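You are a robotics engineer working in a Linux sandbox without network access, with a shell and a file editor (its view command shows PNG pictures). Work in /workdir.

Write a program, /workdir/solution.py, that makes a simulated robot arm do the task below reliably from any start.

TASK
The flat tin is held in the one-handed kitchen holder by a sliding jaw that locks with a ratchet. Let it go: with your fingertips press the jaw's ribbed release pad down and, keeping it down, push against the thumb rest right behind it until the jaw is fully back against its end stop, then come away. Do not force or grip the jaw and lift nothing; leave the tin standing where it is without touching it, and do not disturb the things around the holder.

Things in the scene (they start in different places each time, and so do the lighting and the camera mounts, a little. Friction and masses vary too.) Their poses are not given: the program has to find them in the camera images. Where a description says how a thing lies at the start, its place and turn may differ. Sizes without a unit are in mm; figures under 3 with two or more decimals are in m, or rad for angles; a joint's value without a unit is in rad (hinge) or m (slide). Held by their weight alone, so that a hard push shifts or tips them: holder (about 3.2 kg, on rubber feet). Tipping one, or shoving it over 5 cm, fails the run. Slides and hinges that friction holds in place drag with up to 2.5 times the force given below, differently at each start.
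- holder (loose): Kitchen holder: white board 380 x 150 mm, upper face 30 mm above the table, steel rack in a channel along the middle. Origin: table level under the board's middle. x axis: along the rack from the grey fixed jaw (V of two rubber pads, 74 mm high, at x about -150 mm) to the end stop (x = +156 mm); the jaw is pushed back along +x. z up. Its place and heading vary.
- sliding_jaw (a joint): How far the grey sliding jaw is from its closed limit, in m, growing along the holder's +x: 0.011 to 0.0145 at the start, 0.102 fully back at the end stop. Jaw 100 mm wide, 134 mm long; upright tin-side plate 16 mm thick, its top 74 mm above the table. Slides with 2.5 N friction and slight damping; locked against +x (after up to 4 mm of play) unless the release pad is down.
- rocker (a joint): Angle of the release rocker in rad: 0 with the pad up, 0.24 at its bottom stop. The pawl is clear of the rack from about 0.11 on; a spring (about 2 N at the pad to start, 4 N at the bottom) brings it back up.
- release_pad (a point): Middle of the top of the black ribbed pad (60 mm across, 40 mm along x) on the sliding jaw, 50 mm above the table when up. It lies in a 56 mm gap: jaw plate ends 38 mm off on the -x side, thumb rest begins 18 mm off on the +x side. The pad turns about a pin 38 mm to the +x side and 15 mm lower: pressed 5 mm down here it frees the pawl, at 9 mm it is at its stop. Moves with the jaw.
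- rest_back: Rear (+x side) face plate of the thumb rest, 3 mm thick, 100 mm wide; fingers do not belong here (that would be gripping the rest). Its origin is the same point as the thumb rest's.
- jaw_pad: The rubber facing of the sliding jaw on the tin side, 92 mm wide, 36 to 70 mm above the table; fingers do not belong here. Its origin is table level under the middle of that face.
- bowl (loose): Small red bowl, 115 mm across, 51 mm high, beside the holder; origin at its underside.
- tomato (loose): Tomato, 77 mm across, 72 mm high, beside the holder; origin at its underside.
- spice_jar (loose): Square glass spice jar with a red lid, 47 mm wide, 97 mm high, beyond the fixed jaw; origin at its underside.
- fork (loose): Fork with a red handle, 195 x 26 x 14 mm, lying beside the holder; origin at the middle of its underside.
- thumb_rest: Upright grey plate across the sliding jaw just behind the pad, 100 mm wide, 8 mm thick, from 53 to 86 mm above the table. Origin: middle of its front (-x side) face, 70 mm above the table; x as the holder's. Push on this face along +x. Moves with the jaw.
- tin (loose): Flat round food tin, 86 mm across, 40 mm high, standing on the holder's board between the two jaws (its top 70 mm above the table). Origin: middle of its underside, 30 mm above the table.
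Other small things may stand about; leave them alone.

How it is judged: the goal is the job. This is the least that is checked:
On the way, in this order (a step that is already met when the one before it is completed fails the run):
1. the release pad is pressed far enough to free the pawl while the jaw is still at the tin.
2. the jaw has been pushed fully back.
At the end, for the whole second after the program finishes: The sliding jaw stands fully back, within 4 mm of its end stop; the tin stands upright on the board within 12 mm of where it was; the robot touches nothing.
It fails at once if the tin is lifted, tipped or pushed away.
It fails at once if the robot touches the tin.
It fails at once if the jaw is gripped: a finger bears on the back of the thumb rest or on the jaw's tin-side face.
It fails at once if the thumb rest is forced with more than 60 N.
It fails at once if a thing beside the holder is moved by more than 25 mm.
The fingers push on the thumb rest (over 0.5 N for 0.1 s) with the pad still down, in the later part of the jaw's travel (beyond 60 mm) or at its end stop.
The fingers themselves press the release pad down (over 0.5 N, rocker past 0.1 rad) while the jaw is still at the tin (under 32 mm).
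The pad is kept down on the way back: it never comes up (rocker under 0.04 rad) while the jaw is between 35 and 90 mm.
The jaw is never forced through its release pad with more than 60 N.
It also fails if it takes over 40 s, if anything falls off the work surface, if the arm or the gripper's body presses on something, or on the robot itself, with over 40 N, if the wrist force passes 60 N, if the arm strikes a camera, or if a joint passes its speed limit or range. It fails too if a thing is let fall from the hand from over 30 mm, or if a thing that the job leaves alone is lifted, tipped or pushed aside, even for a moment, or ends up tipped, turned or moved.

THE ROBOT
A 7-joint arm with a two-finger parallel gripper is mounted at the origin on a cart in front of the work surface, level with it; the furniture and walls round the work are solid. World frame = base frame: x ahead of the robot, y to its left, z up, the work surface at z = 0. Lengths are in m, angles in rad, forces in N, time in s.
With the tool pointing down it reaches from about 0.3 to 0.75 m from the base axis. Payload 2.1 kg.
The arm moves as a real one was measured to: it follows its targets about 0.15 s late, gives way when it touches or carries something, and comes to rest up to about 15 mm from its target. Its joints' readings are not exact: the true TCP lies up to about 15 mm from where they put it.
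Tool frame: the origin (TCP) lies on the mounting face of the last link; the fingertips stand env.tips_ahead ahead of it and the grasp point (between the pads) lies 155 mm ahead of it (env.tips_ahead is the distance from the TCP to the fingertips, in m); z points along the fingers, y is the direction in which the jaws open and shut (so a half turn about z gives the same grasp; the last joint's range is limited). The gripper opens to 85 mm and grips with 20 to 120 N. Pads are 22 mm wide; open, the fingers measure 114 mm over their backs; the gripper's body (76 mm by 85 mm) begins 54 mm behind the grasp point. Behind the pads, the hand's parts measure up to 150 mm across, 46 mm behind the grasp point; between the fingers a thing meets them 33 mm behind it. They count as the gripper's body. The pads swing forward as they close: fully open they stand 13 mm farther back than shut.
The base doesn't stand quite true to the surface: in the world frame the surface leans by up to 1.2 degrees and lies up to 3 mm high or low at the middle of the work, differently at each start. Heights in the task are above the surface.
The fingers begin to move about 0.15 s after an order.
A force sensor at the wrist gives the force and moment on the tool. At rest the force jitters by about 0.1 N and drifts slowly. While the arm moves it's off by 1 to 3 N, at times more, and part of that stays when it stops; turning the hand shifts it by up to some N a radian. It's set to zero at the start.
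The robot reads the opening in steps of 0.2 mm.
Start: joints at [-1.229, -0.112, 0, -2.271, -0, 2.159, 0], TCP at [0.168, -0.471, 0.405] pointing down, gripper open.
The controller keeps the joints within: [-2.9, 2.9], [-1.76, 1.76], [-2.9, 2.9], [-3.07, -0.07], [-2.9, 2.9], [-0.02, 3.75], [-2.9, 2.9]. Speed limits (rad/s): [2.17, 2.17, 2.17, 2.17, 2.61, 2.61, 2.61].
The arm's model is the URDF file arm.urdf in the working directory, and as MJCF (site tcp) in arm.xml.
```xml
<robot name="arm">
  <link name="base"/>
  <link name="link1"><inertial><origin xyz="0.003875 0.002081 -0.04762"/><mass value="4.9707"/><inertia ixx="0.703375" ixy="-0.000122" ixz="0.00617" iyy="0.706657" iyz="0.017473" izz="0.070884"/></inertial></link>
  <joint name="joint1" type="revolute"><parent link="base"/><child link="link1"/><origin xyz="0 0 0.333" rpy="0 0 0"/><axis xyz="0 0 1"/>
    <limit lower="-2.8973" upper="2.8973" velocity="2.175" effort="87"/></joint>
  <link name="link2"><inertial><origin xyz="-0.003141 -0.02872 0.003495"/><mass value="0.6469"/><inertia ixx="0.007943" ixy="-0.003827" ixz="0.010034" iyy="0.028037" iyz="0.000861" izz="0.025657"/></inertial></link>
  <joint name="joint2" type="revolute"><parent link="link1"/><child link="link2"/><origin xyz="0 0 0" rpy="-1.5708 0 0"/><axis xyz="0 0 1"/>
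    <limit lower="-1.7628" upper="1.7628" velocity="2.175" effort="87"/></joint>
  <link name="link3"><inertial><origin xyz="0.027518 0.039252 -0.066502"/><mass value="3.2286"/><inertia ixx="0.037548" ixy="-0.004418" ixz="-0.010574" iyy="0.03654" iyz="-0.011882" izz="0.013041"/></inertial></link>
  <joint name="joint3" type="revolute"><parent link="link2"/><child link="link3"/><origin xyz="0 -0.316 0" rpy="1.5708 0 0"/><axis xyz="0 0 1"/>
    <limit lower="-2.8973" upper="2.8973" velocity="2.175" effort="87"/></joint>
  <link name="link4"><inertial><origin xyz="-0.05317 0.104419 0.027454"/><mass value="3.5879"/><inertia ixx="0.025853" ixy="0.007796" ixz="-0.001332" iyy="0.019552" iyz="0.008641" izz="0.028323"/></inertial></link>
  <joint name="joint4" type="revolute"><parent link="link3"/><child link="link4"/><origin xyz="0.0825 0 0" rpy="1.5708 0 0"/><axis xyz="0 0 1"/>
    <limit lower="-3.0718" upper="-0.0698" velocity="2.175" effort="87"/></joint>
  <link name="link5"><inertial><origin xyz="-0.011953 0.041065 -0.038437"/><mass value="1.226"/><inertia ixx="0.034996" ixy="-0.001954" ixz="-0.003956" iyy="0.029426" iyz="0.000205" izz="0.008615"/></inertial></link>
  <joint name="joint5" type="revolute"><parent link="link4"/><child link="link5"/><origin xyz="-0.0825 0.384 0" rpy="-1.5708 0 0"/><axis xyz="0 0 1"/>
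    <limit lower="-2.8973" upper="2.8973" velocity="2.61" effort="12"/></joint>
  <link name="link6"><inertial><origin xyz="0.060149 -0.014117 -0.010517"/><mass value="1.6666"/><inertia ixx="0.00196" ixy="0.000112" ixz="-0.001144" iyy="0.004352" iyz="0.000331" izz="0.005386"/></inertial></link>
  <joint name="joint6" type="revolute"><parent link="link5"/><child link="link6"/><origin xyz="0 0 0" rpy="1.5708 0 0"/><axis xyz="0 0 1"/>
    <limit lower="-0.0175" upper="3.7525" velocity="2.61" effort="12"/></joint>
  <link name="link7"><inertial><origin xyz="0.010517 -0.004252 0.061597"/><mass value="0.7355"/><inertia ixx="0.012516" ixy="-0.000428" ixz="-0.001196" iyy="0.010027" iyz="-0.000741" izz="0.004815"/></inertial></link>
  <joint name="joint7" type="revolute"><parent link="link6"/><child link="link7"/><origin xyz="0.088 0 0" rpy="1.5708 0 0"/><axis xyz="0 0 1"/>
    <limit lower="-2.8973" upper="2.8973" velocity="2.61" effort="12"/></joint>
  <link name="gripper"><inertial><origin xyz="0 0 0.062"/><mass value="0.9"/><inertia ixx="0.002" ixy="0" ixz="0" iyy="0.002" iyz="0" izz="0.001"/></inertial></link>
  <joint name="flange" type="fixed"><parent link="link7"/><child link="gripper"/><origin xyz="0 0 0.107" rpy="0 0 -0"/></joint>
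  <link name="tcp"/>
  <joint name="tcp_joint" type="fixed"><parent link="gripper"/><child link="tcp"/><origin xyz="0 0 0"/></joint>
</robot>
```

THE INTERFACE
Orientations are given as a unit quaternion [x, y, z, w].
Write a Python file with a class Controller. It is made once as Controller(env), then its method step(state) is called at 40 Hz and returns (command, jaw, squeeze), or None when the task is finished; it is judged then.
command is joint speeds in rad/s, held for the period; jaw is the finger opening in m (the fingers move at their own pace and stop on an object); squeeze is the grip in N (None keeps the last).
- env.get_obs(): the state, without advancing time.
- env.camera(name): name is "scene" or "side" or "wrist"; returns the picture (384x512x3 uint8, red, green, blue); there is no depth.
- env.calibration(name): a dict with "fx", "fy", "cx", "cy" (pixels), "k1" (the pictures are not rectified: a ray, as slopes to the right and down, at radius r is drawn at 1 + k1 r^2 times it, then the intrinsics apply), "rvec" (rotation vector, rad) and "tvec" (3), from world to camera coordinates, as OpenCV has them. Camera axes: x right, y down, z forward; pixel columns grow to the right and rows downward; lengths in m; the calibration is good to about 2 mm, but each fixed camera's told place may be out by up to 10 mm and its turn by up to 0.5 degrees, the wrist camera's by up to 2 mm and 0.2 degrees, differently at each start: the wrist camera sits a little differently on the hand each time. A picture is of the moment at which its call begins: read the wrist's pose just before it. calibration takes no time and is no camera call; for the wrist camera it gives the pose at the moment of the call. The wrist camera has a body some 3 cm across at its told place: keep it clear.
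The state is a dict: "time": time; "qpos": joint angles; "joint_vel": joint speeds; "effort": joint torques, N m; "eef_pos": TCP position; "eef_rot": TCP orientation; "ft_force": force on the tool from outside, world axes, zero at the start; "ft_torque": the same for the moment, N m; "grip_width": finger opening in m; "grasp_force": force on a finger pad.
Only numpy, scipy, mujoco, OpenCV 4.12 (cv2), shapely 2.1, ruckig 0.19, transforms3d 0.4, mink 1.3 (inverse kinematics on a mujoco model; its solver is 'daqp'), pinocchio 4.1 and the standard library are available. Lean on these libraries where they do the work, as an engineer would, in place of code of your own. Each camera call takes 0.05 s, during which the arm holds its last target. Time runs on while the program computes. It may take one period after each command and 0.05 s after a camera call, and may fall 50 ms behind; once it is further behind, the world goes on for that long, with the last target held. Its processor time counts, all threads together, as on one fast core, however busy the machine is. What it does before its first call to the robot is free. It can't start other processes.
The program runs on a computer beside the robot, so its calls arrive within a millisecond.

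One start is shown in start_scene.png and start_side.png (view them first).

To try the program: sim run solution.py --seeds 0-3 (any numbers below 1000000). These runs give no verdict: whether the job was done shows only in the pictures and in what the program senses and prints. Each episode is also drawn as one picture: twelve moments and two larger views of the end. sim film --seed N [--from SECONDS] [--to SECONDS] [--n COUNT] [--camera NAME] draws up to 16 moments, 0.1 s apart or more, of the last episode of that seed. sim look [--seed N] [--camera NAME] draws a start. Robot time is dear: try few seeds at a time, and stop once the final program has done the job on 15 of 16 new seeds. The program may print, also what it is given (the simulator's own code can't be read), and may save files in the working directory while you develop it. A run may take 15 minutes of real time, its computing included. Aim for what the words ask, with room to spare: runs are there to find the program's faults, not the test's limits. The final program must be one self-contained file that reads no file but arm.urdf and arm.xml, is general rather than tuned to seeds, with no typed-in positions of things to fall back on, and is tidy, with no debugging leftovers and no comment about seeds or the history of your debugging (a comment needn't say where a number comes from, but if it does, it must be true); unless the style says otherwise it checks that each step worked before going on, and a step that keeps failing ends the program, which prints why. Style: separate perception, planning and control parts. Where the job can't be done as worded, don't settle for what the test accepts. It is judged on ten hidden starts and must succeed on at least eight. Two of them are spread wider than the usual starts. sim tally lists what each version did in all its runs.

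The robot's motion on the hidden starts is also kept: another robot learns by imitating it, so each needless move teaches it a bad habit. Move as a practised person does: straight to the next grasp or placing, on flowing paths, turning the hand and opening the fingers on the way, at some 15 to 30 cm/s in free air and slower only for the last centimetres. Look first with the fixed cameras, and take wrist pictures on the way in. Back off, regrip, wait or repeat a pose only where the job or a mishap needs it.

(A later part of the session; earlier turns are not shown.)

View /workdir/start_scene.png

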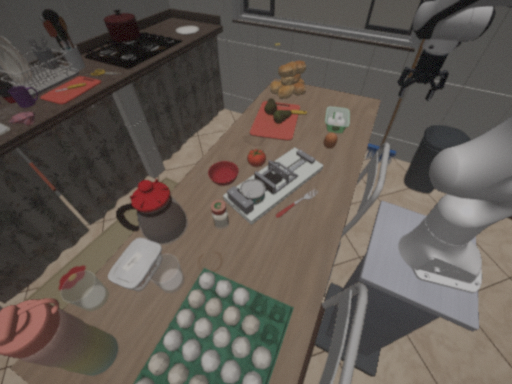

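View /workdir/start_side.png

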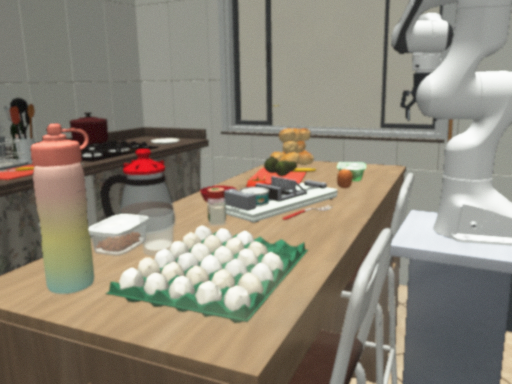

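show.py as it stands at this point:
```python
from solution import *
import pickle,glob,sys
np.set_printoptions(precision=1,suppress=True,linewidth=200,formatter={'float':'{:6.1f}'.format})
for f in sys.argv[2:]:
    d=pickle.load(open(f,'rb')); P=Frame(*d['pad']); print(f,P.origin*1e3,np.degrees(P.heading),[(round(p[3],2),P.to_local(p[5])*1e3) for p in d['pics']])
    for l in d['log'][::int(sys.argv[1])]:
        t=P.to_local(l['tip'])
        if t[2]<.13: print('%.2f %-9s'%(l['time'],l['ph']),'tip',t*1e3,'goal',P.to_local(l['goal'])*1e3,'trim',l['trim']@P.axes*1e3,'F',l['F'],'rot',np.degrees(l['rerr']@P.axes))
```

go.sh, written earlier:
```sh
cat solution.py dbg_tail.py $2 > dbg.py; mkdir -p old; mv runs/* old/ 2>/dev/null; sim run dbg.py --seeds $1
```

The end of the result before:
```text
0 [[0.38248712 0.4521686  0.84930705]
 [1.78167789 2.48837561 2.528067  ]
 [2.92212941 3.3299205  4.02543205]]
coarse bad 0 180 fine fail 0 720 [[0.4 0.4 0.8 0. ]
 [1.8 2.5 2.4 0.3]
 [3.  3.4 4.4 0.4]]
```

```bash
cd /workdir; sim run solution.py --seeds 100-115 | grep -v 'printed:\|drawn'; python - <<'E'
import cv2,glob,numpy as np
ims=[cv2.imread(glob.glob('pics/film_*_%d.png'%s)[-1])[675:] for s in range(100,116)]
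ims=[cv2.resize(i,(1000,375),interpolation=cv2.INTER_AREA) for i in ims]
for k in (0,1): cv2.imwrite('e%d.png'%k,np.vstack([np.hstack(ims[8*k+i:8*k+i+2]) for i in range(0,8,2)]))
E
```

View /workdir/e0.png

View /workdir/e1.png

```text
seed 100: ran (7.92 s)
  peaks (forces smoothed over 0.04 s; joint_speed as a share of its limit): {'wrist_N': 17.14, 'joint_speed': 0.51}
    Done: the jaw has gone 91 mm back to its end stop.
seed 101: ran (9.52 s)
  peaks (forces smoothed over 0.04 s; joint_speed as a share of its limit): {'wrist_N': 17.47, 'joint_speed': 0.34}
    Done: the jaw has gone 90 mm back to its end stop.
seed 102: ran (7.9 s)
  peaks (forces smoothed over 0.04 s; joint_speed as a share of its limit): {'wrist_N': 16.29, 'joint_speed': 0.57}
    Done: the jaw has gone 90 mm back to its end stop.
seed 103: ran (7.92 s)
  peaks (forces smoothed over 0.04 s; joint_speed as a share of its limit): {'wrist_N': 18.0, 'joint_speed': 0.54}
    Done: the jaw has gone 99 mm back to its end stop.
seed 104: ran (8.45 s)
  peaks (forces smoothed over 0.04 s; joint_speed as a share of its limit): {'wrist_N': 20.49, 'joint_speed': 0.4}
    Done: the jaw has gone 89 mm back to its end stop.
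seed 105: ran (8.25 s)
  peaks (forces smoothed over 0.04 s; joint_speed as a share of its limit): {'wrist_N': 16.52, 'joint_speed': 0.41}
    Done: the jaw has gone 90 mm back to its end stop.
seed 106: ran (8.47 s)
  peaks (forces smoothed over 0.04 s; joint_speed as a share of its limit): {'wrist_N': 17.03, 'joint_speed': 0.43}
    Done: the jaw has gone 88 mm back to its end stop.
seed 107: ran (8.05 s)
  peaks (forces smoothed over 0.04 s; joint_speed as a share of its limit): {'wrist_N': 18.41, 'joint_speed': 0.38}
    Done: the jaw has gone 90 mm back to its end stop.
seed 108: ran (8.2 s)
  peaks (forces smoothed over 0.04 s; joint_speed as a share of its limit): {'wrist_N': 16.83, 'joint_speed': 0.51}
    Done: the jaw has gone 91 mm back to its end stop.
seed 109: ran (8.3 s)
  peaks (forces smoothed over 0.04 s; joint_speed as a share of its limit): {'wrist_N': 16.76, 'joint_speed': 0.47}
    Done: the jaw has gone 90 mm back to its end stop.
seed 110: ran (8.42 s)
  peaks (forces smoothed over 0.04 s; joint_speed as a share of its limit): {'wrist_N': 16.42, 'joint_speed': 0.51}
    Done: the jaw has gone 91 mm back to its end stop.
seed 111: ran (7.7 s)
  peaks (forces smoothed over 0.04 s; joint_speed as a share of its limit): {'wrist_N': 18.47, 'joint_speed': 0.54}
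    Done: the jaw has gone 90 mm back to its end stop.
seed 112: ran (8.5 s)
  peaks (forces smoothed over 0.04 s; joint_speed as a share of its limit): {'wrist_N': 16.73, 'joint_speed': 0.51}
    Done: the jaw has gone 90 mm back to its end stop.
seed 113: ran (8.15 s)
  peaks (forces smoothed over 0.04 s; joint_speed as a share of its limit): {'wrist_N': 17.18, 'joint_speed': 0.33}
    Done: the jaw has gone 90 mm back to its end stop.
seed 114: ran (8.22 s)
  peaks (forces smoothed over 0.04 s; joint_speed as a share of its limit): {'wrist_N': 17.68, 'joint_speed': 0.36}
    Done: the jaw has gone 90 mm back to its end stop.
seed 115: ran (8.42 s)
  peaks (forces smoothed over 0.04 s; joint_speed as a share of its limit): {'wrist_N': 17.15, 'joint_speed': 0.41}
    Done: the jaw has gone 104 mm back to its end stop.
16 run
```

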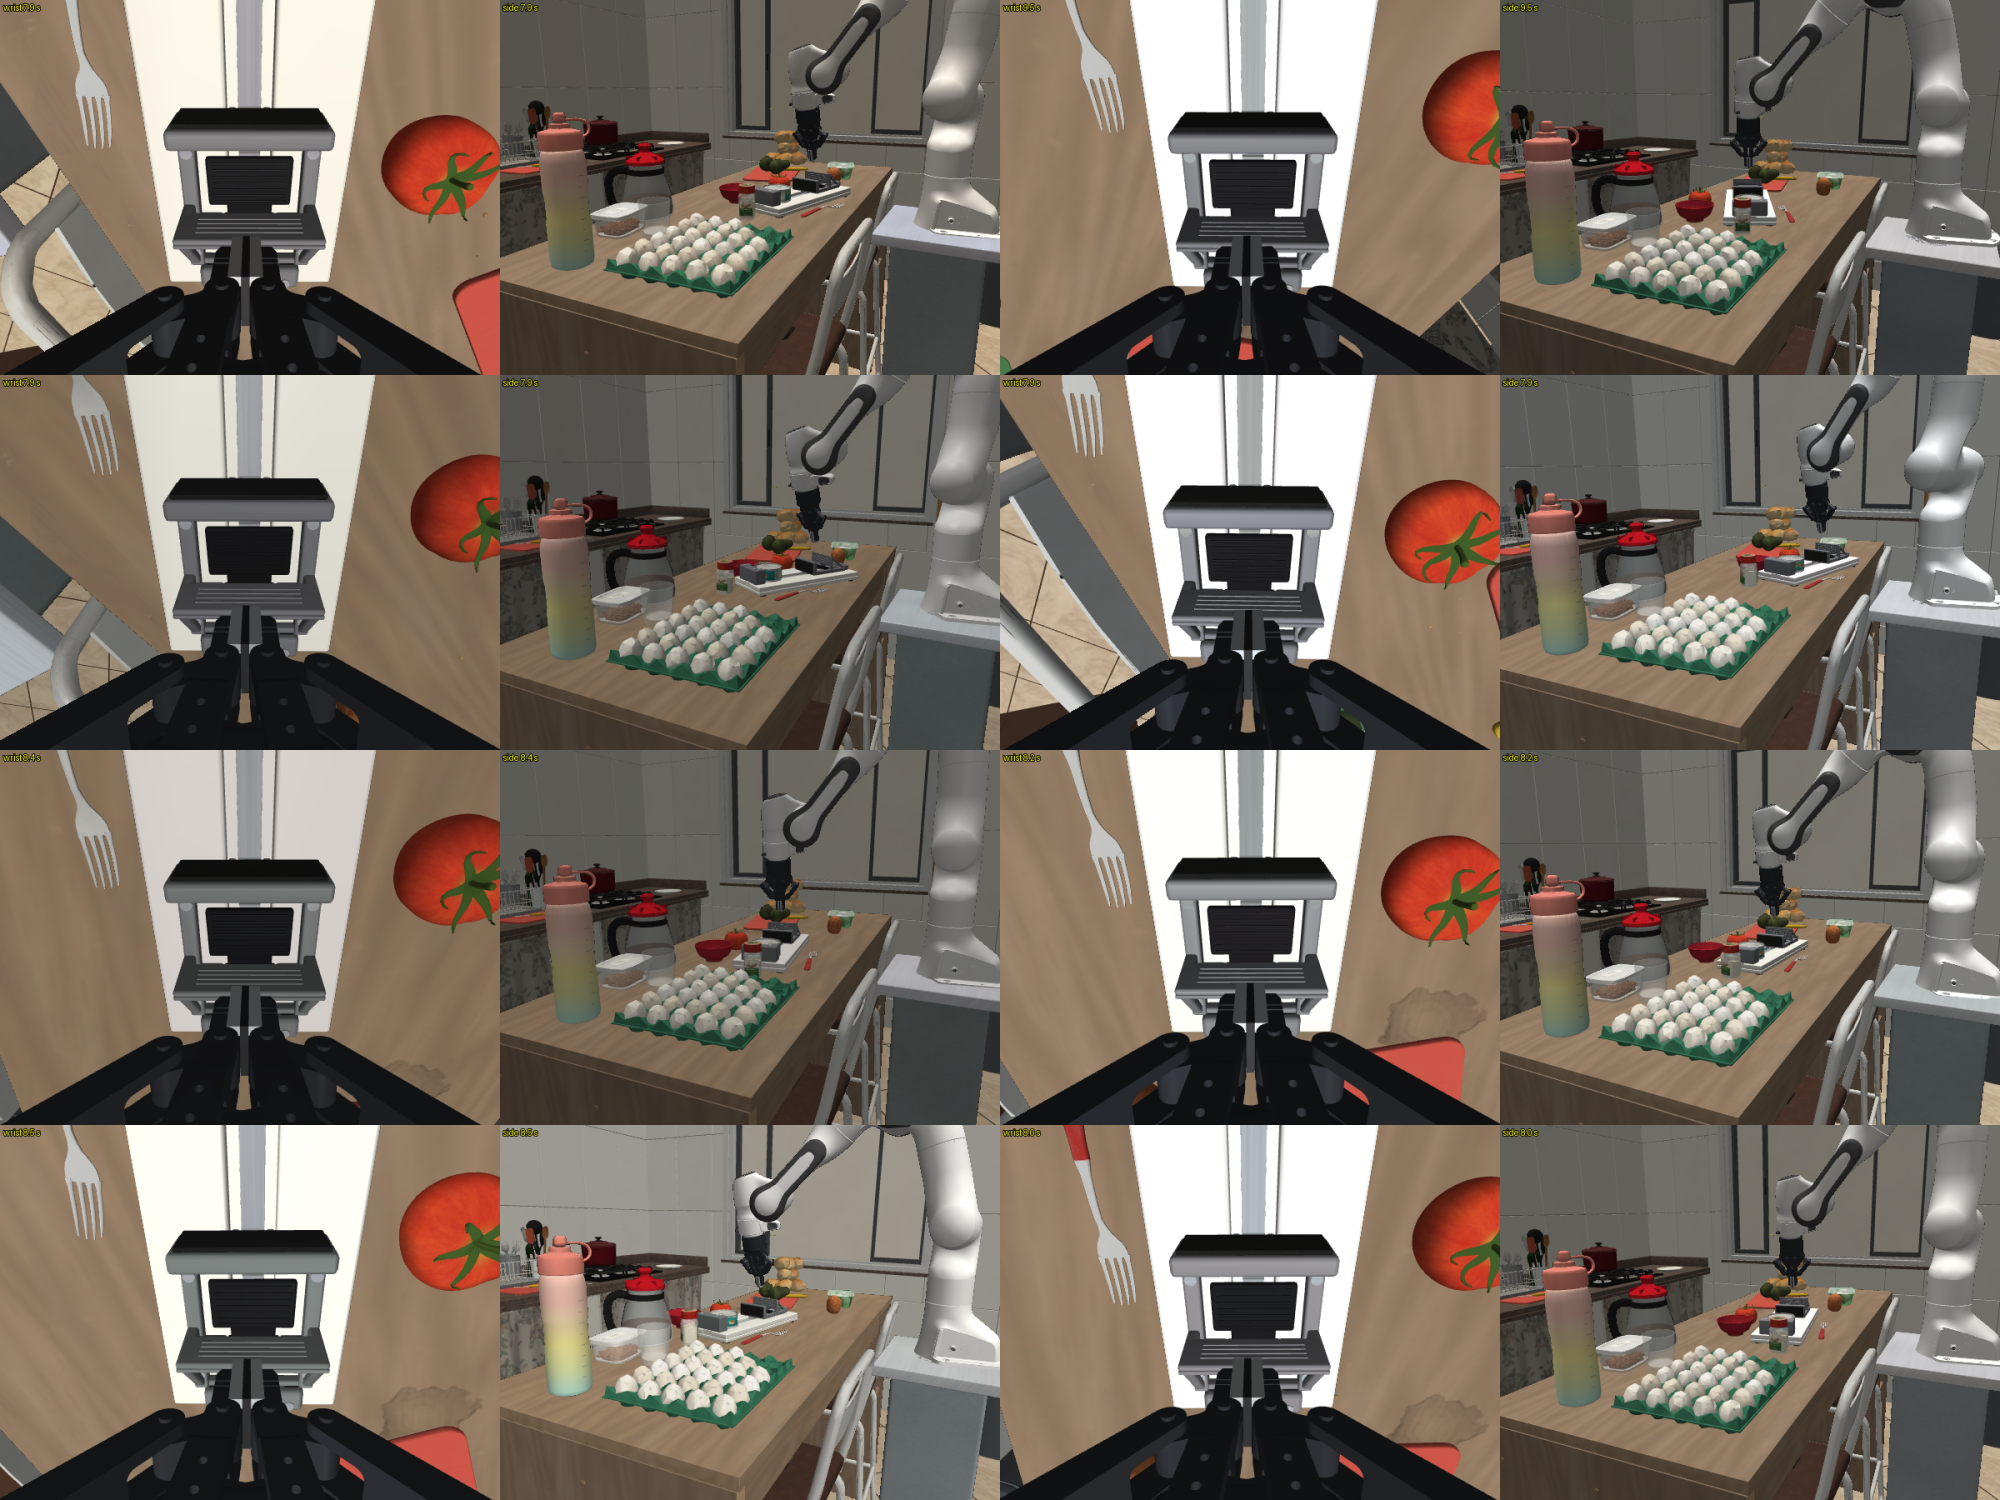

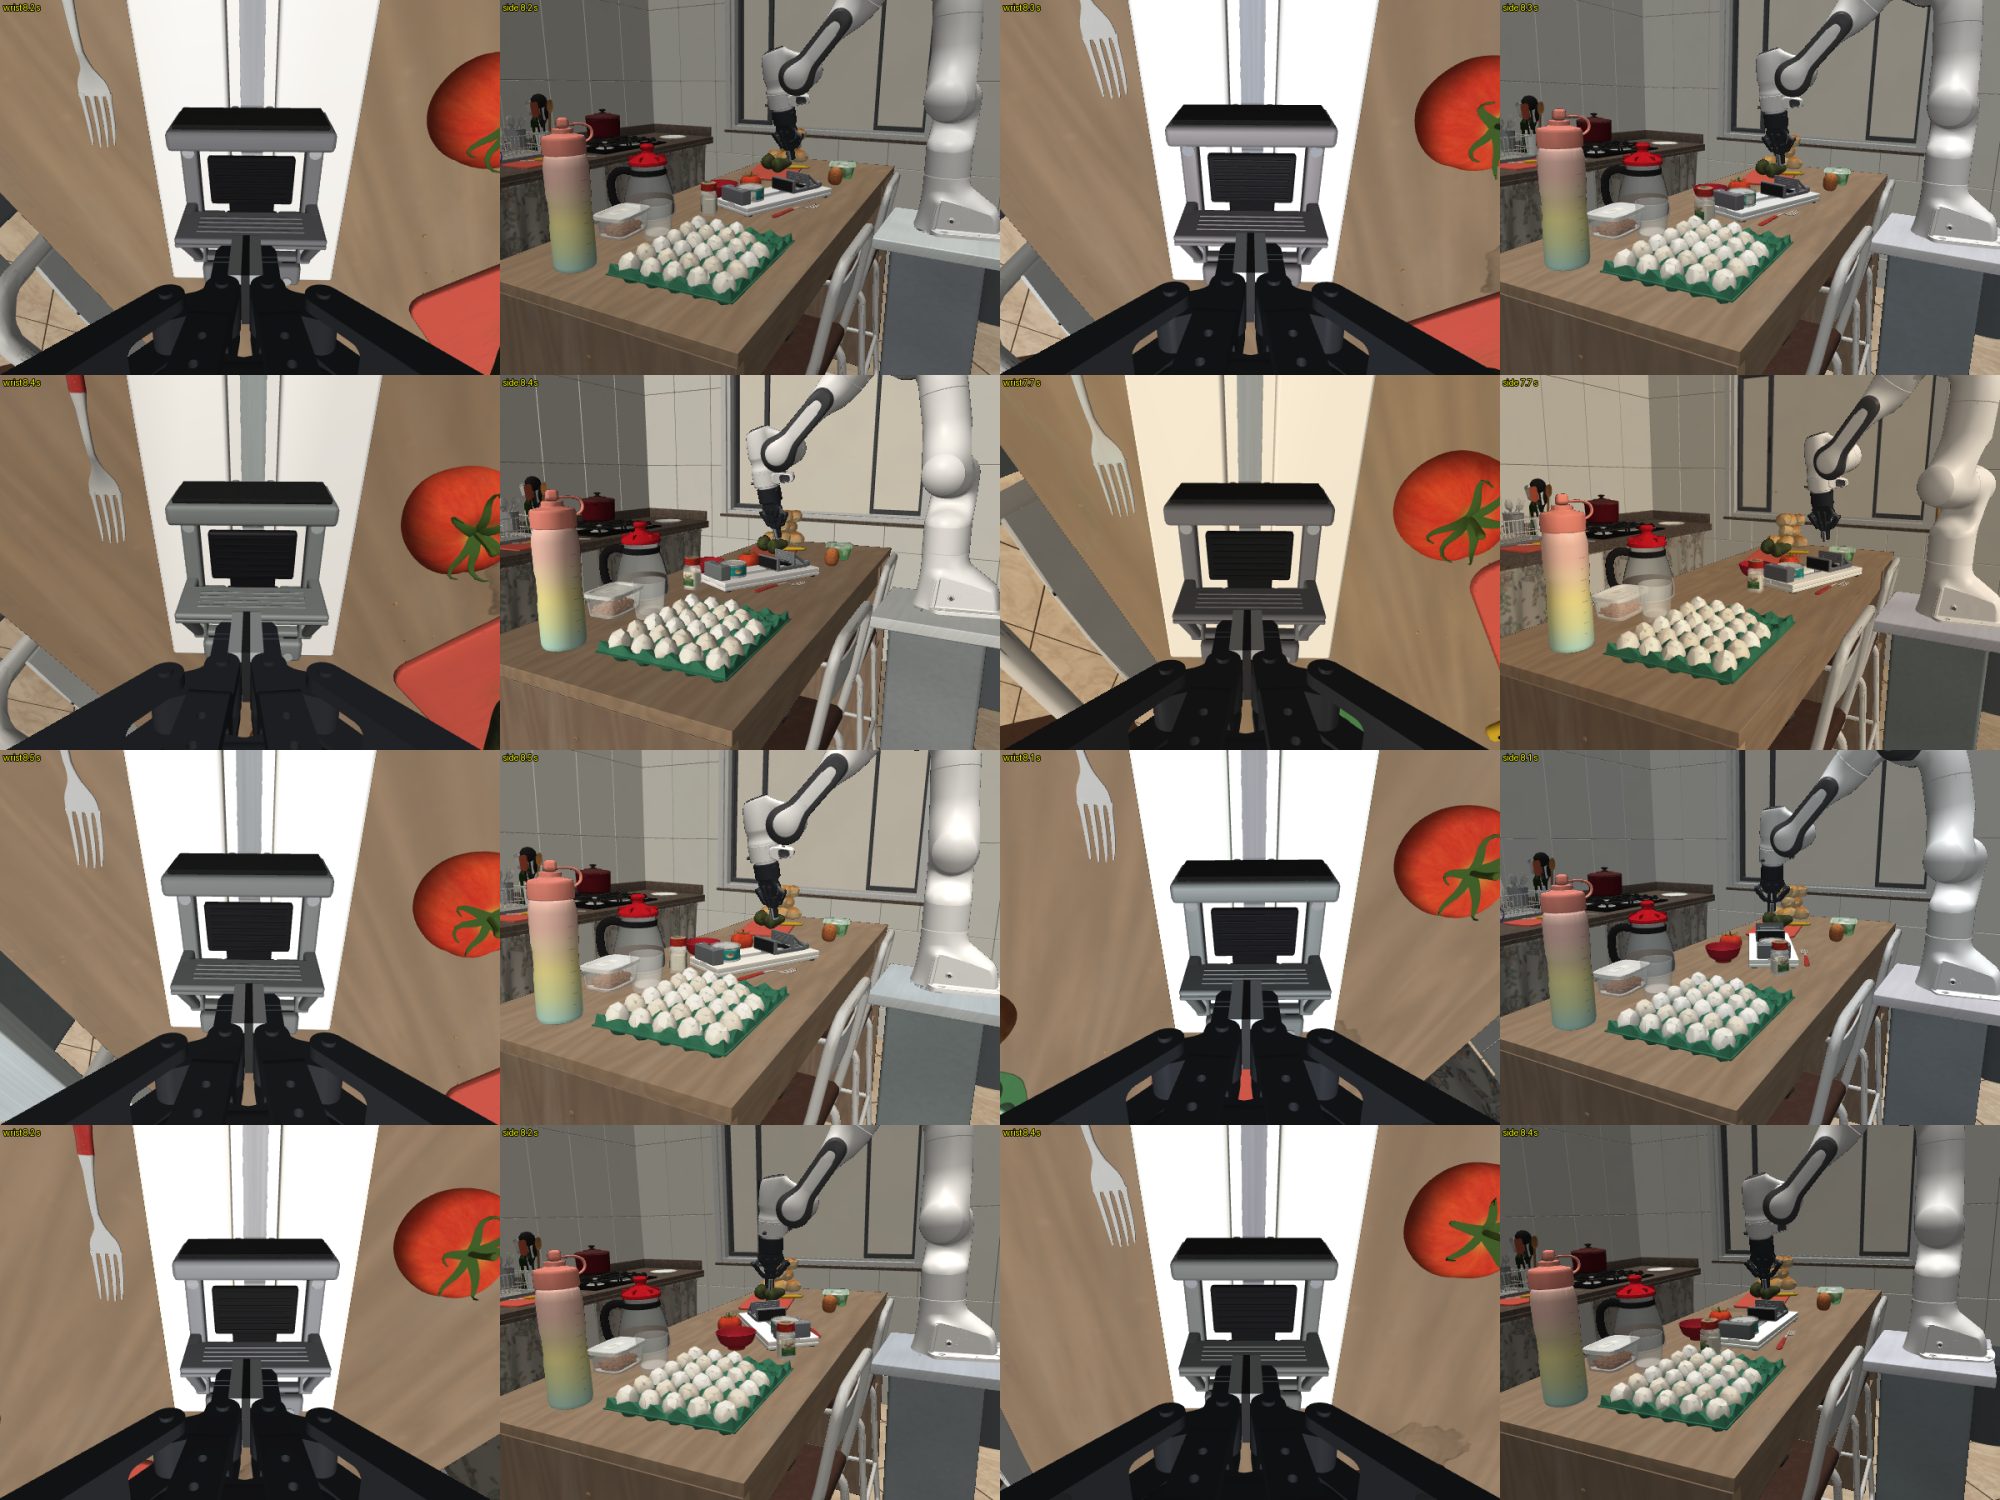

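```bash
cd /workdir; for s in 103 115 101; do sh go.sh $s-$s | grep Done; python show.py 2 runs/* | grep -v approach | awk 'NR==1||/push|come_away/' | cut -c1-72,100-126 | head -n -7; done
```

```text
    Done: the jaw has gone 99 mm back to its end stop.
runs/r_1799217197657277625.pkl [ 415.3 -147.4   46.9] -104.76457232720227.1,  183.7])), (1.82, arra
3.55 push      tip [   4.7    1.7   -5.7] goal [   6.8   -0.9  -14.5] tr [   3.4    1.5  -11.1] rot
3.60 push      tip [   4.9    1.9   -5.6] goal [   9.6   -1.8  -13.0] tr [   3.0    4.9  -15.0] rot
3.65 push      tip [   5.1    1.9   -5.6] goal [  14.6   -2.8  -11.6] tr [   3.3    5.0  -14.3] rot
3.70 push      tip [   5.4    1.9   -5.6] goal [  21.1   -3.8  -10.3] tr [   3.8    5.3  -14.0] rot
3.75 push      tip [   6.5    1.8   -5.6] goal [  27.6   -4.8   -9.1] tr [   4.4    4.8  -13.6] rot
3.80 push      tip [   9.1    1.6   -5.5] goal [  33.6   -5.6   -8.0] tr [   4.9    3.7  -12.1] rot
3.85 push      tip [  13.6    1.2   -5.4] goal [  39.7   -6.2   -7.5] tr [   4.8    2.3   -9.7] rot
3.90 push      tip [  19.6    0.7   -5.3] goal [  46.2   -6.3   -7.4] tr [   3.9    0.4   -7.0] rot
3.95 push      tip [  26.4    0.4   -5.1] goal [  52.7   -6.1   -7.9] tr [   3.5   -1.5   -4.6] rot
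4.00 push      tip [  33.5    0.1   -4.9] goal [  59.2   -5.9   -8.7] tr [   3.2   -1.0   -2.9] rot
4.05 push      tip [  40.7   -0.3   -4.7] goal [  65.7   -5.7   -9.8] tr [   3.3   -1.1   -2.1] rot
4.10 push      tip [  47.7   -0.6   -4.4] goal [  71.9   -5.5  -10.7] tr [   4.4   -1.2   -3.2] rot
4.15 push      tip [  54.5   -0.8   -4.1] goal [  77.6   -5.1  -11.3] tr [   3.1   -2.1   -4.9] rot
4.20 push      tip [  60.9   -1.1   -4.1] goal [  82.8   -4.8  -11.8] tr [   2.9   -1.5   -4.7] rot
4.25 push      tip [  67.0   -1.3   -4.3] goal [  87.4   -4.4  -12.2] tr [   3.4   -1.7   -4.3] rot
4.30 push      tip [  72.8   -1.5   -4.7] goal [  91.3   -4.1  -12.8] tr [   3.4   -1.3   -3.5] rot
4.35 push      tip [  78.2   -1.6   -5.4] goal [  94.7   -3.9  -13.2] tr [   2.7   -0.9   -4.2] rot
4.40 push      tip [  83.3   -1.6   -5.6] goal [  97.4   -3.9  -12.7] tr [   3.2    0.6   -9.2] rot
4.45 push      tip [  87.9   -1.8   -5.5] goal [  99.6   -4.1  -12.1] tr [   3.1    0.8   -8.4] rot
4.50 push      tip [  91.8   -2.0   -5.4] goal [ 101.9   -4.1  -11.9] tr [   2.7   -0.4   -5.9] rot
4.55 push      tip [  94.5   -1.9   -5.5] goal [ 104.1   -4.2  -11.6] tr [   6.1    1.1   -7.9] rot
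4.60 push      tip [  94.6   -1.7   -5.5] goal [ 106.4   -4.9  -10.6] tr [   9.9    3.7  -10.9] rot
4.65 push      tip [  94.7   -1.7   -5.5] goal [ 108.6   -5.6   -9.5] tr [   9.4    3.6  -10.8] rot
4.70 push      tip [  94.8   -1.8   -5.5] goal [ 110.8   -6.3   -8.5] tr [  11.6    3.3  -10.7] rot
4.75 push      tip [  95.0   -1.8   -5.5] goal [ 112.4   -6.8   -7.4] tr [  12.7    2.6  -10.7] rot
4.80 push      tip [  95.8   -1.7   -5.4] goal [ 113.7   -7.3   -6.4] tr [  12.5    2.1  -10.4] rot
4.85 push      tip [  96.6   -1.6   -5.2] goal [ 113.4   -7.7   -5.6] tr [  16.1    1.9   -9.1] rot
4.90 push      tip [  97.2   -1.5   -5.1] goal [ 113.3   -7.9   -5.3] tr [  15.4    1.3   -6.8] rot
4.95 push      tip [  98.0   -1.6   -5.1] goal [ 113.6   -8.1   -5.3] tr [  14.1    0.8   -4.7] rot
5.00 push      tip [  98.8   -1.6   -5.0] goal [ 114.6   -8.1   -5.7] tr [  13.1   -0.4   -3.1] rot
5.05 push      tip [  99.6   -1.7   -5.0] goal [ 116.1   -8.0   -6.4] tr [  12.3   -0.9   -1.7] rot
5.10 push      tip [ 100.3   -1.8   -5.0] goal [ 117.7   -7.7   -7.2] tr [  12.3   -1.3   -1.5] rot
5.15 push      tip [ 101.0   -1.9   -5.0] goal [ 119.2   -7.5   -7.9] tr [  12.8   -1.1   -2.2] rot
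5.20 push      tip [ 101.7   -1.9   -5.0] goal [ 120.1   -7.3   -8.4] tr [  13.6   -1.1   -3.2] rot
5.25 push      tip [ 102.5   -2.0   -5.1] goal [ 120.6   -7.1   -8.8] tr [  14.2   -0.9   -3.7] rot
5.30 push      tip [ 103.3   -2.1   -5.1] goal [ 121.2   -6.9   -9.1] tr [  14.1   -1.0   -4.5] rot
5.35 push      tip [ 104.3   -2.2   -5.1] goal [ 121.7   -6.8   -9.2] tr [  14.1   -0.3   -5.2] rot
5.40 come_away tip [ 105.1   -2.2   -5.1] goal [ 126.1    5.0  -10.1] tr [  14.2   -0.2   -5.4] rot
5.45 come_away tip [ 105.8   -2.2   -5.2] goal [ 125.7    4.9  -10.1] tr [  14.3    0.1   -5.9] rot
5.50 come_away tip [ 106.2   -2.2   -5.2] goal [ 124.6    4.5  -10.1] tr [  14.2    0.3   -6.2] rot
5.55 come_away tip [ 106.4   -2.2   -5.2] goal [ 122.0    3.6  -10.1] tr [  14.1    0.3   -6.2] rot
5.60 come_away tip [ 106.4   -2.2   -5.2] goal [ 117.6    2.1  -10.0] tr [  13.3    0.5   -6.3] rot
5.65 come_away tip [ 106.3   -2.1   -5.2] goal [ 111.3   -0.1   -9.6] tr [  12.0    0.6   -6.2] rot
5.70 come_away tip [ 106.2   -2.1   -5.2] goal [ 105.3   -1.7   -4.4] tr [   9.7    0.9   -6.3] rot
5.75 come_away tip [ 106.0   -2.1   -5.2] goal [ 102.2   -2.1    5.2] tr [   6.2    1.0   -6.7] rot
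5.80 come_away tip [ 105.7   -2.0   -5.2] goal [  99.7   -2.2   15.9] tr [   1.7    0.7   -6.7] rot
5.85 come_away tip [ 105.5   -1.9   -4.6] goal [  97.3   -2.2   26.9] tr [  -0.8    1.2   -1.8] rot
5.90 come_away tip [ 105.1   -1.7   -2.8] goal [  95.0   -2.2   37.6] tr [  -0.9    1.3    0.5] rot
5.95 come_away tip [ 104.1   -1.0    1.6] goal [  92.9   -2.2   47.5] tr [  -0.9    1.1    0.8] rot
6.00 come_away tip [ 102.4    0.2    9.0] goal [  91.1   -2.2   56.1] tr [  -0.5    0.5    1.6] rot
6.05 come_away tip [  99.8    1.7   19.0] goal [  89.5   -2.2   63.5] tr [  -1.0   -0.6    1.1] rot
6.10 come_away tip [  97.0    2.8   30.5] goal [  88.2   -2.2   69.7] tr [  -0.3   -0.7    0.4] rot
6.15 come_away tip [  94.3    3.4   42.6] goal [  87.2   -2.2   74.7] tr [   0.4   -0.1   -0.7] rot
6.20 come_away tip [  92.1    3.3   54.1] goal [  86.4   -2.2   78.5] tr [   1.1   -0.4   -0.7] rot
    Done: the jaw has gone 104 mm back to its end stop.
runs/r_1799217207396694248.pkl [ 513.1   39.4   48.2] -84.36379123006338.0,  182.3])), (2.48, array
4.20 push      tip [   5.4    0.6   -3.3] goal [   9.6   -3.3  -12.9] tr [   2.9    5.0  -14.4] rot
4.25 push      tip [   5.9    0.5   -3.3] goal [  13.6   -4.4  -11.8] tr [   2.3    5.4  -13.2] rot
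4.30 push      tip [   6.3    0.5   -3.3] goal [  19.6   -5.4  -10.6] tr [   2.5    4.6  -13.6] rot
4.35 push      tip [   7.1    0.4   -3.3] goal [  26.1   -6.3   -9.4] tr [   3.4    4.4  -13.4] rot
4.40 push      tip [   9.0    0.3   -3.1] goal [  32.6   -7.1   -8.4] tr [   4.5    3.8  -11.6] rot
4.45 push      tip [  12.8    0.0   -3.0] goal [  38.8   -7.7   -7.9] tr [   4.5    3.2  -10.0] rot
4.50 push      tip [  18.4   -0.2   -3.0] goal [  45.0   -8.2   -7.4] tr [   4.8    2.3   -9.8] rot
4.55 push      tip [  25.3   -0.5   -2.9] goal [  51.2   -8.7   -6.9] tr [   4.6    2.8  -10.0] rot
4.60 push      tip [  32.8   -0.8   -2.8] goal [  57.7   -9.2   -6.4] tr [   3.6    2.4   -9.7] rot
4.65 push      tip [  40.4   -1.2   -2.8] goal [  64.2   -9.5   -6.3] tr [   2.8    1.0   -7.7] rot
4.70 push      tip [  47.7   -1.5   -2.7] goal [  70.5   -9.7   -6.3] tr [   2.6    1.1   -7.4] rot
4.75 push      tip [  54.7   -1.7   -2.6] goal [  76.1  -10.0   -6.5] tr [   2.5    1.5   -6.3] rot
4.80 push      tip [  61.3   -2.0   -2.6] goal [  81.3  -10.3   -6.8] tr [   3.3    1.2   -5.7] rot
4.85 push      tip [  67.6   -2.2   -2.6] goal [  85.8  -10.5   -6.8] tr [   2.4    0.9   -7.2] rot
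4.90 push      tip [  73.4   -2.5   -2.5] goal [  89.7  -10.5   -6.7] tr [   2.0   -0.3   -6.5] rot
4.95 push      tip [  78.8   -2.7   -2.4] goal [  93.0  -10.3   -6.8] tr [   1.7   -1.0   -5.2] rot
5.00 push      tip [  83.5   -2.9   -2.3] goal [  95.6  -10.0   -7.0] tr [   2.1   -1.4   -4.5] rot
5.05 push      tip [  87.6   -3.1   -2.2] goal [  97.8   -9.8   -7.2] tr [   1.8   -0.9   -3.9] rot
5.10 push      tip [  90.9   -3.2   -2.1] goal [ 100.1   -9.6   -7.8] tr [   1.4   -1.1   -2.6] rot
5.15 push      tip [  93.6   -3.3   -2.0] goal [ 102.3   -9.3   -8.4] tr [   1.4   -1.6   -2.4] rot
5.20 push      tip [  95.6   -3.4   -1.9] goal [ 104.6   -9.1   -9.0] tr [   1.7   -1.0   -2.6] rot
5.25 push      tip [  97.3   -3.5   -1.9] goal [ 106.8   -8.9   -9.5] tr [   2.8   -1.1   -3.2] rot
5.30 push      tip [  98.3   -3.7   -2.1] goal [ 109.1   -8.9   -9.6] tr [   5.7    0.2   -5.7] rot
5.35 push      tip [  98.3   -3.7   -2.1] goal [ 111.3   -9.0   -9.3] tr [   7.0    1.0   -6.6] rot
5.40 push      tip [  98.4   -3.7   -2.1] goal [ 113.6   -9.2   -9.1] tr [   8.0    0.9   -6.8] rot
5.45 push      tip [  98.9   -3.7   -2.1] goal [ 115.8   -9.3   -8.8] tr [   8.6    0.3   -7.3] rot
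5.50 push      tip [  99.7   -3.8   -2.1] goal [ 118.1   -9.4   -8.3] tr [  10.3    0.2   -8.1] rot
5.55 push      tip [ 100.3   -3.7   -2.0] goal [ 119.5   -9.6   -7.6] tr [  13.2    1.4   -8.9] rot
5.60 push      tip [ 100.6   -3.7   -2.0] goal [ 120.4   -9.9   -7.0] tr [  13.7    1.5   -8.8] rot
5.65 push      tip [ 100.9   -3.7   -2.0] goal [ 121.1  -10.1   -6.4] tr [  14.0    1.0   -8.4] rot
5.70 push      tip [ 101.6   -3.7   -2.0] goal [ 121.8  -10.3   -5.9] tr [  13.7    0.6   -7.3] rot
5.75 push      tip [ 102.6   -3.8   -1.9] goal [ 122.9  -10.2   -5.8] tr [  13.0   -0.4   -5.6] rot
5.80 push      tip [ 103.8   -3.9   -1.8] goal [ 124.4  -10.1   -6.1] tr [  12.1   -0.7   -3.9] rot
5.85 push      tip [ 105.2   -4.1   -1.8] goal [ 126.4   -9.9   -6.6] tr [  11.6   -1.0   -2.6] rot
5.90 come_away tip [ 106.7   -4.4   -1.8] goal [ 131.2    1.5   -6.8] tr [  11.1   -1.0   -2.7] rot
5.95 come_away tip [ 108.2   -4.6   -1.8] goal [ 130.9    1.4   -6.8] tr [  11.5   -0.3   -3.4] rot
6.00 come_away tip [ 109.7   -4.8   -1.8] goal [ 129.7    1.2   -6.8] tr [  11.7   -0.1   -4.7] rot
6.05 come_away tip [ 111.1   -4.9   -1.8] goal [ 127.1    0.5   -6.8] tr [  11.1   -0.1   -4.7] rot
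6.10 come_away tip [ 111.9   -4.9   -1.8] goal [ 122.6   -0.6   -6.8] tr [  10.6   -0.2   -5.0] rot
6.15 come_away tip [ 111.9   -4.9   -1.8] goal [ 116.1   -2.1   -6.6] tr [   9.3   -0.7   -4.7] rot
6.20 come_away tip [ 111.7   -4.9   -1.8] goal [ 108.5   -3.8   -3.5] tr [   6.7   -0.3   -4.7] rot
6.25 come_away tip [ 111.5   -4.8   -1.8] goal [ 104.6   -4.2    5.8] tr [   3.2   -0.1   -4.8] rot
6.30 come_away tip [ 111.1   -4.6   -1.8] goal [ 101.9   -4.3   16.6] tr [  -1.6    0.7   -5.2] rot
6.35 come_away tip [ 110.4   -4.3   -1.4] goal [  99.4   -4.4   27.7] tr [  -3.8    1.2   -3.2] rot
6.40 come_away tip [ 108.8   -3.9    0.2] goal [  97.1   -4.4   38.7] tr [  -3.1    1.3   -0.8] rot
6.45 come_away tip [ 106.7   -3.1    4.5] goal [  94.9   -4.4   48.8] tr [  -2.2    1.7    0.7] rot
6.50 come_away tip [ 103.9   -2.2   11.7] goal [  93.0   -4.4   57.7] tr [  -1.3    1.6    2.2] rot
6.55 come_away tip [ 100.5   -1.0   21.4] goal [  91.4   -4.4   65.4] tr [  -0.3    1.0    1.8] rot
6.60 come_away tip [  97.3   -0.2   33.0] goal [  90.0   -4.4   71.8] tr [  -0.8    0.0    0.7] rot
6.65 come_away tip [  94.5    0.1   45.3] goal [  88.9   -4.4   77.1] tr [  -1.0    0.3   -1.6] rot
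6.70 come_away tip [  92.3   -0.4   56.9] goal [  88.1   -4.4   81.1] tr [   0.5    1.2   -0.6] rot
    Done: the jaw has gone 90 mm back to its end stop.
runs/r_1799217218521052805.pkl [ 559.6  -13.0   51.2] -60.11359598071125.1,  179.3])), (2.4, array(
4.25 push      tip [   3.2   -0.1   -6.3] goal [   5.3   -1.2  -14.3] tr [   4.3    3.4  -13.0] rot
4.30 push      tip [   3.5   -0.1   -6.2] goal [   9.2   -2.1  -13.4] tr [   4.2    4.2  -11.6] rot
4.35 push      tip [   3.8   -0.3   -6.2] goal [  15.2   -2.7  -12.6] tr [   4.4    3.0  -11.0] rot
4.40 push      tip [   4.4   -0.4   -6.0] goal [  21.3   -3.2  -12.1] tr [   5.0    2.2   -9.8] rot
4.45 push      tip [   6.0   -0.7   -5.8] goal [  27.2   -3.3  -12.3] tr [   5.4    0.0   -5.2] rot
4.50 push      tip [   9.1   -0.9   -5.6] goal [  32.7   -3.2  -13.0] tr [   6.1   -0.6   -3.6] rot
4.55 push      tip [  13.7   -1.2   -5.5] goal [  37.6   -3.1  -13.7] tr [   6.6   -0.6   -4.4] rot
4.60 push      tip [  19.7   -1.5   -5.5] goal [  42.9   -3.0  -14.3] tr [   6.1   -0.6   -4.7] rot
4.65 push      tip [  26.4   -1.7   -5.4] goal [  48.7   -2.9  -14.6] tr [   5.1   -0.1   -6.5] rot
4.70 push      tip [  33.4   -2.0   -5.3] goal [  54.9   -3.0  -14.7] tr [   4.5    0.4   -7.2] rot
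4.75 push      tip [  40.2   -2.2   -5.2] goal [  61.4   -3.2  -14.6] tr [   4.1    0.9   -7.8] rot
4.80 push      tip [  46.7   -2.4   -5.0] goal [  67.6   -3.5  -14.6] tr [   4.9    1.8   -7.5] rot
4.85 push      tip [  52.9   -2.6   -4.9] goal [  73.4   -3.9  -14.4] tr [   5.1    2.3   -9.1] rot
4.90 push      tip [  59.2   -2.9   -4.8] goal [  78.7   -4.3  -14.1] tr [   4.9    1.7   -8.8] rot
4.95 push      tip [  65.5   -3.2   -4.6] goal [  83.4   -4.7  -13.8] tr [   5.2    2.3   -8.4] rot
5.00 push      tip [  71.7   -3.4   -4.5] goal [  87.5   -5.2  -13.3] tr [   5.0    2.8   -8.5] rot
5.05 push      tip [  77.7   -3.6   -4.4] goal [  90.9   -5.8  -12.9] tr [   3.8    2.6   -8.5] rot
5.10 push      tip [  83.3   -3.9   -4.3] goal [  93.6   -6.3  -12.2] tr [   4.0    2.7   -8.9] rot
5.15 push      tip [  88.2   -4.1   -4.2] goal [  95.9   -6.9  -11.7] tr [   4.4    3.1   -8.3] rot
5.20 push      tip [  92.2   -4.3   -4.1] goal [  98.1   -7.5  -11.2] tr [   4.2    3.1   -8.1] rot
5.25 push      tip [  94.5   -4.4   -4.2] goal [ 100.4   -8.1  -10.4] tr [   9.7    3.1  -11.3] rot
5.30 push      tip [  94.5   -4.5   -3.9] goal [ 102.6   -8.8   -9.3] tr [   8.6    2.8  -10.0] rot
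5.35 push      tip [  94.6   -4.5   -3.9] goal [ 104.9   -9.1   -9.3] tr [   8.9    1.4   -6.5] rot
5.40 push      tip [  94.7   -4.5   -4.0] goal [ 107.1   -9.5   -8.7] tr [  11.3    2.1   -9.2] rot
5.45 push      tip [  95.0   -4.5   -3.7] goal [ 109.3   -9.8   -8.6] tr [   9.6    1.6   -6.3] rot
5.50 push      tip [  96.8   -4.3   -3.5] goal [ 111.6  -10.0   -9.0] tr [   8.0    0.9   -4.8] rot
5.55 push      tip [  97.6   -4.3   -3.5] goal [ 111.8  -10.4   -8.6] tr [  16.0    2.1  -10.5] rot
5.60 push      tip [  97.7   -4.4   -3.4] goal [ 112.2  -10.6   -8.5] tr [  14.4    0.6   -6.7] rot
5.65 push      tip [  97.7   -4.4   -3.5] goal [ 111.9  -10.8   -8.2] tr [  15.8    1.4   -9.6] rot
5.70 push      tip [  97.7   -4.4   -3.4] goal [ 111.6  -11.0   -7.9] tr [  15.5    0.8   -7.9] rot
5.75 push      tip [  97.7   -4.4   -3.5] goal [ 111.2  -11.2   -7.7] tr [  15.6    0.9   -8.7] rot
5.80 push      tip [  97.7   -4.4   -3.4] goal [ 111.0  -11.4   -7.4] tr [  15.4    1.0   -8.6] rot
5.85 push      tip [  97.7   -4.4   -3.4] goal [ 110.8  -11.6   -7.1] tr [  15.2    1.2   -8.6] rot
5.90 push      tip [  97.6   -4.4   -3.4] goal [ 110.8  -11.9   -6.8] tr [  15.0    1.2   -8.5] rot
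5.95 push      tip [  97.6   -4.4   -3.5] goal [ 110.9  -12.1   -6.5] tr [  14.9    1.4   -8.5] rot
6.00 push      tip [  97.6   -4.4   -3.4] goal [ 110.9  -12.4   -6.2] tr [  14.9    1.3   -8.6] rot
6.05 push      tip [  97.7   -4.4   -3.4] goal [ 111.0  -12.6   -5.9] tr [  14.9    1.3   -8.7] rot
6.10 push      tip [  97.7   -4.4   -3.4] goal [ 111.1  -12.9   -5.7] tr [  14.9    1.2   -8.5] rot
6.15 push      tip [  97.7   -4.4   -3.4] goal [ 111.1  -13.2   -5.4] tr [  14.8    1.3   -8.8] rot
6.20 push      tip [  97.7   -4.4   -3.5] goal [ 111.2  -13.4   -5.1] tr [  14.9    1.3   -8.7] rot
6.25 push      tip [  97.7   -4.4   -3.5] goal [ 111.3  -13.7   -4.7] tr [  14.9    1.3   -8.7] rot
6.30 push      tip [  97.6   -4.4   -3.5] goal [ 111.3  -13.9   -4.4] tr [  14.9    1.3   -8.7] rot
6.35 push      tip [  97.7   -4.4   -3.4] goal [ 111.4  -14.2   -4.2] tr [  14.9    1.2   -8.6] rot
6.40 push      tip [  97.6   -4.4   -3.5] goal [ 111.4  -14.4   -3.9] tr [  14.9    1.3   -8.6] rot
6.45 push      tip [  97.6   -4.4   -3.4] goal [ 111.6  -14.7   -3.6] tr [  14.8    1.2   -8.7] rot
6.50 push      tip [  97.7   -4.4   -3.4] goal [ 111.5  -14.9   -3.3] tr [  15.2    1.3   -8.6] rot
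6.55 push      tip [  97.7   -4.4   -3.4] goal [ 111.2  -15.2   -3.0] tr [  15.7    1.4   -8.6] rot
6.60 push      tip [  97.7   -4.4   -3.4] goal [ 110.7  -15.5   -2.7] tr [  15.9    1.6   -8.5] rot
6.65 push      tip [  97.7   -4.3   -3.4] goal [ 110.1  -15.8   -2.4] tr [  16.0    1.7   -8.6] rot
6.70 push      tip [  97.7   -4.3   -3.4] goal [ 109.4  -16.2   -2.1] tr [  16.2    1.8   -8.7] rot
6.75 push      tip [  97.7   -4.4   -3.4] goal [ 108.7  -16.5   -1.8] tr [  16.1    1.6   -8.9] rot
6.80 push      tip [  97.7   -4.4   -3.4] goal [ 108.3  -16.8   -1.5] tr [  15.6    1.3   -8.6] rot
6.85 push      tip [  97.7   -4.4   -3.4] goal [ 108.3  -17.0   -1.4] tr [  14.9    0.7   -7.7] rot
6.90 push      tip [  97.7   -4.5   -3.4] goal [ 108.7  -17.1   -1.4] tr [  14.2    0.3   -7.2] rot
6.95 push      tip [  97.7   -4.5   -3.4] goal [ 109.2  -17.1   -1.4] tr [  14.1   -0.0   -6.9] rot
7.00 push      tip [  97.7   -4.5   -3.4] goal [ 109.7  -17.0   -1.5] tr [  14.2   -0.2   -6.7] rot
7.05 come_away tip [  97.7   -4.5   -3.4] goal [ 120.4   -5.1   -2.1] tr [  14.6   -0.5   -6.7] rot
7.10 come_away tip [  97.7   -4.5   -3.4] goal [ 119.7   -5.0   -2.1] tr [  14.7   -0.4   -6.7] rot
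7.15 come_away tip [  97.7   -4.5   -3.4] goal [ 117.8   -5.0   -2.1] tr [  14.8   -0.3   -6.7] rot
7.20 come_away tip [  97.7   -4.5   -3.4] goal [ 114.1   -4.9   -2.1] tr [  14.6   -0.3   -6.8] rot
7.25 come_away tip [  97.6   -4.5   -3.4] goal [ 108.4   -4.8   -2.0] tr [  13.7   -0.6   -6.9] rot
7.30 come_away tip [  97.4   -4.5   -3.4] goal [ 101.0   -4.6   -0.6] tr [  11.5   -1.1   -5.9] rot
7.35 come_away tip [  97.2   -4.5   -3.4] goal [  96.3   -4.5    7.3] tr [   8.2   -1.6   -4.6] rot
7.40 come_away tip [  96.9   -4.5   -3.3] goal [  93.5   -4.5   17.3] tr [   3.8   -1.8   -3.4] rot
7.45 come_away tip [  96.7   -4.3   -2.4] goal [  90.9   -4.5   28.0] tr [   0.4   -1.3   -1.5] rot
7.50 come_away tip [  96.3   -4.0    0.0] goal [  88.4   -4.5   38.5] tr [  -0.3    0.3    1.0] rot
7.55 come_away tip [  95.5   -3.5    4.6] goal [  86.2   -4.5   48.4] tr [   0.4    1.2    2.0] rot
7.60 come_away tip [  94.9   -1.9   12.1] goal [  84.2   -4.5   57.1] tr [   1.4    0.7    0.6] rot
7.65 come_away tip [  94.1   -0.3   22.3] goal [  82.5   -4.5   64.6] tr [   0.8    0.6    0.7] rot
7.70 come_away tip [  92.8    0.7   34.2] goal [  81.1   -4.5   70.9] tr [   1.4    0.0   -0.1] rot
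7.75 come_away tip [  90.9    0.9   46.5] goal [  79.9   -4.5   76.0] tr [   1.7    0.0    0.5] rot
7.80 come_away tip [  88.4    0.4   58.1] goal [  79.0   -4.5   79.9] tr [   0.2    0.2   -1.4] rot
```

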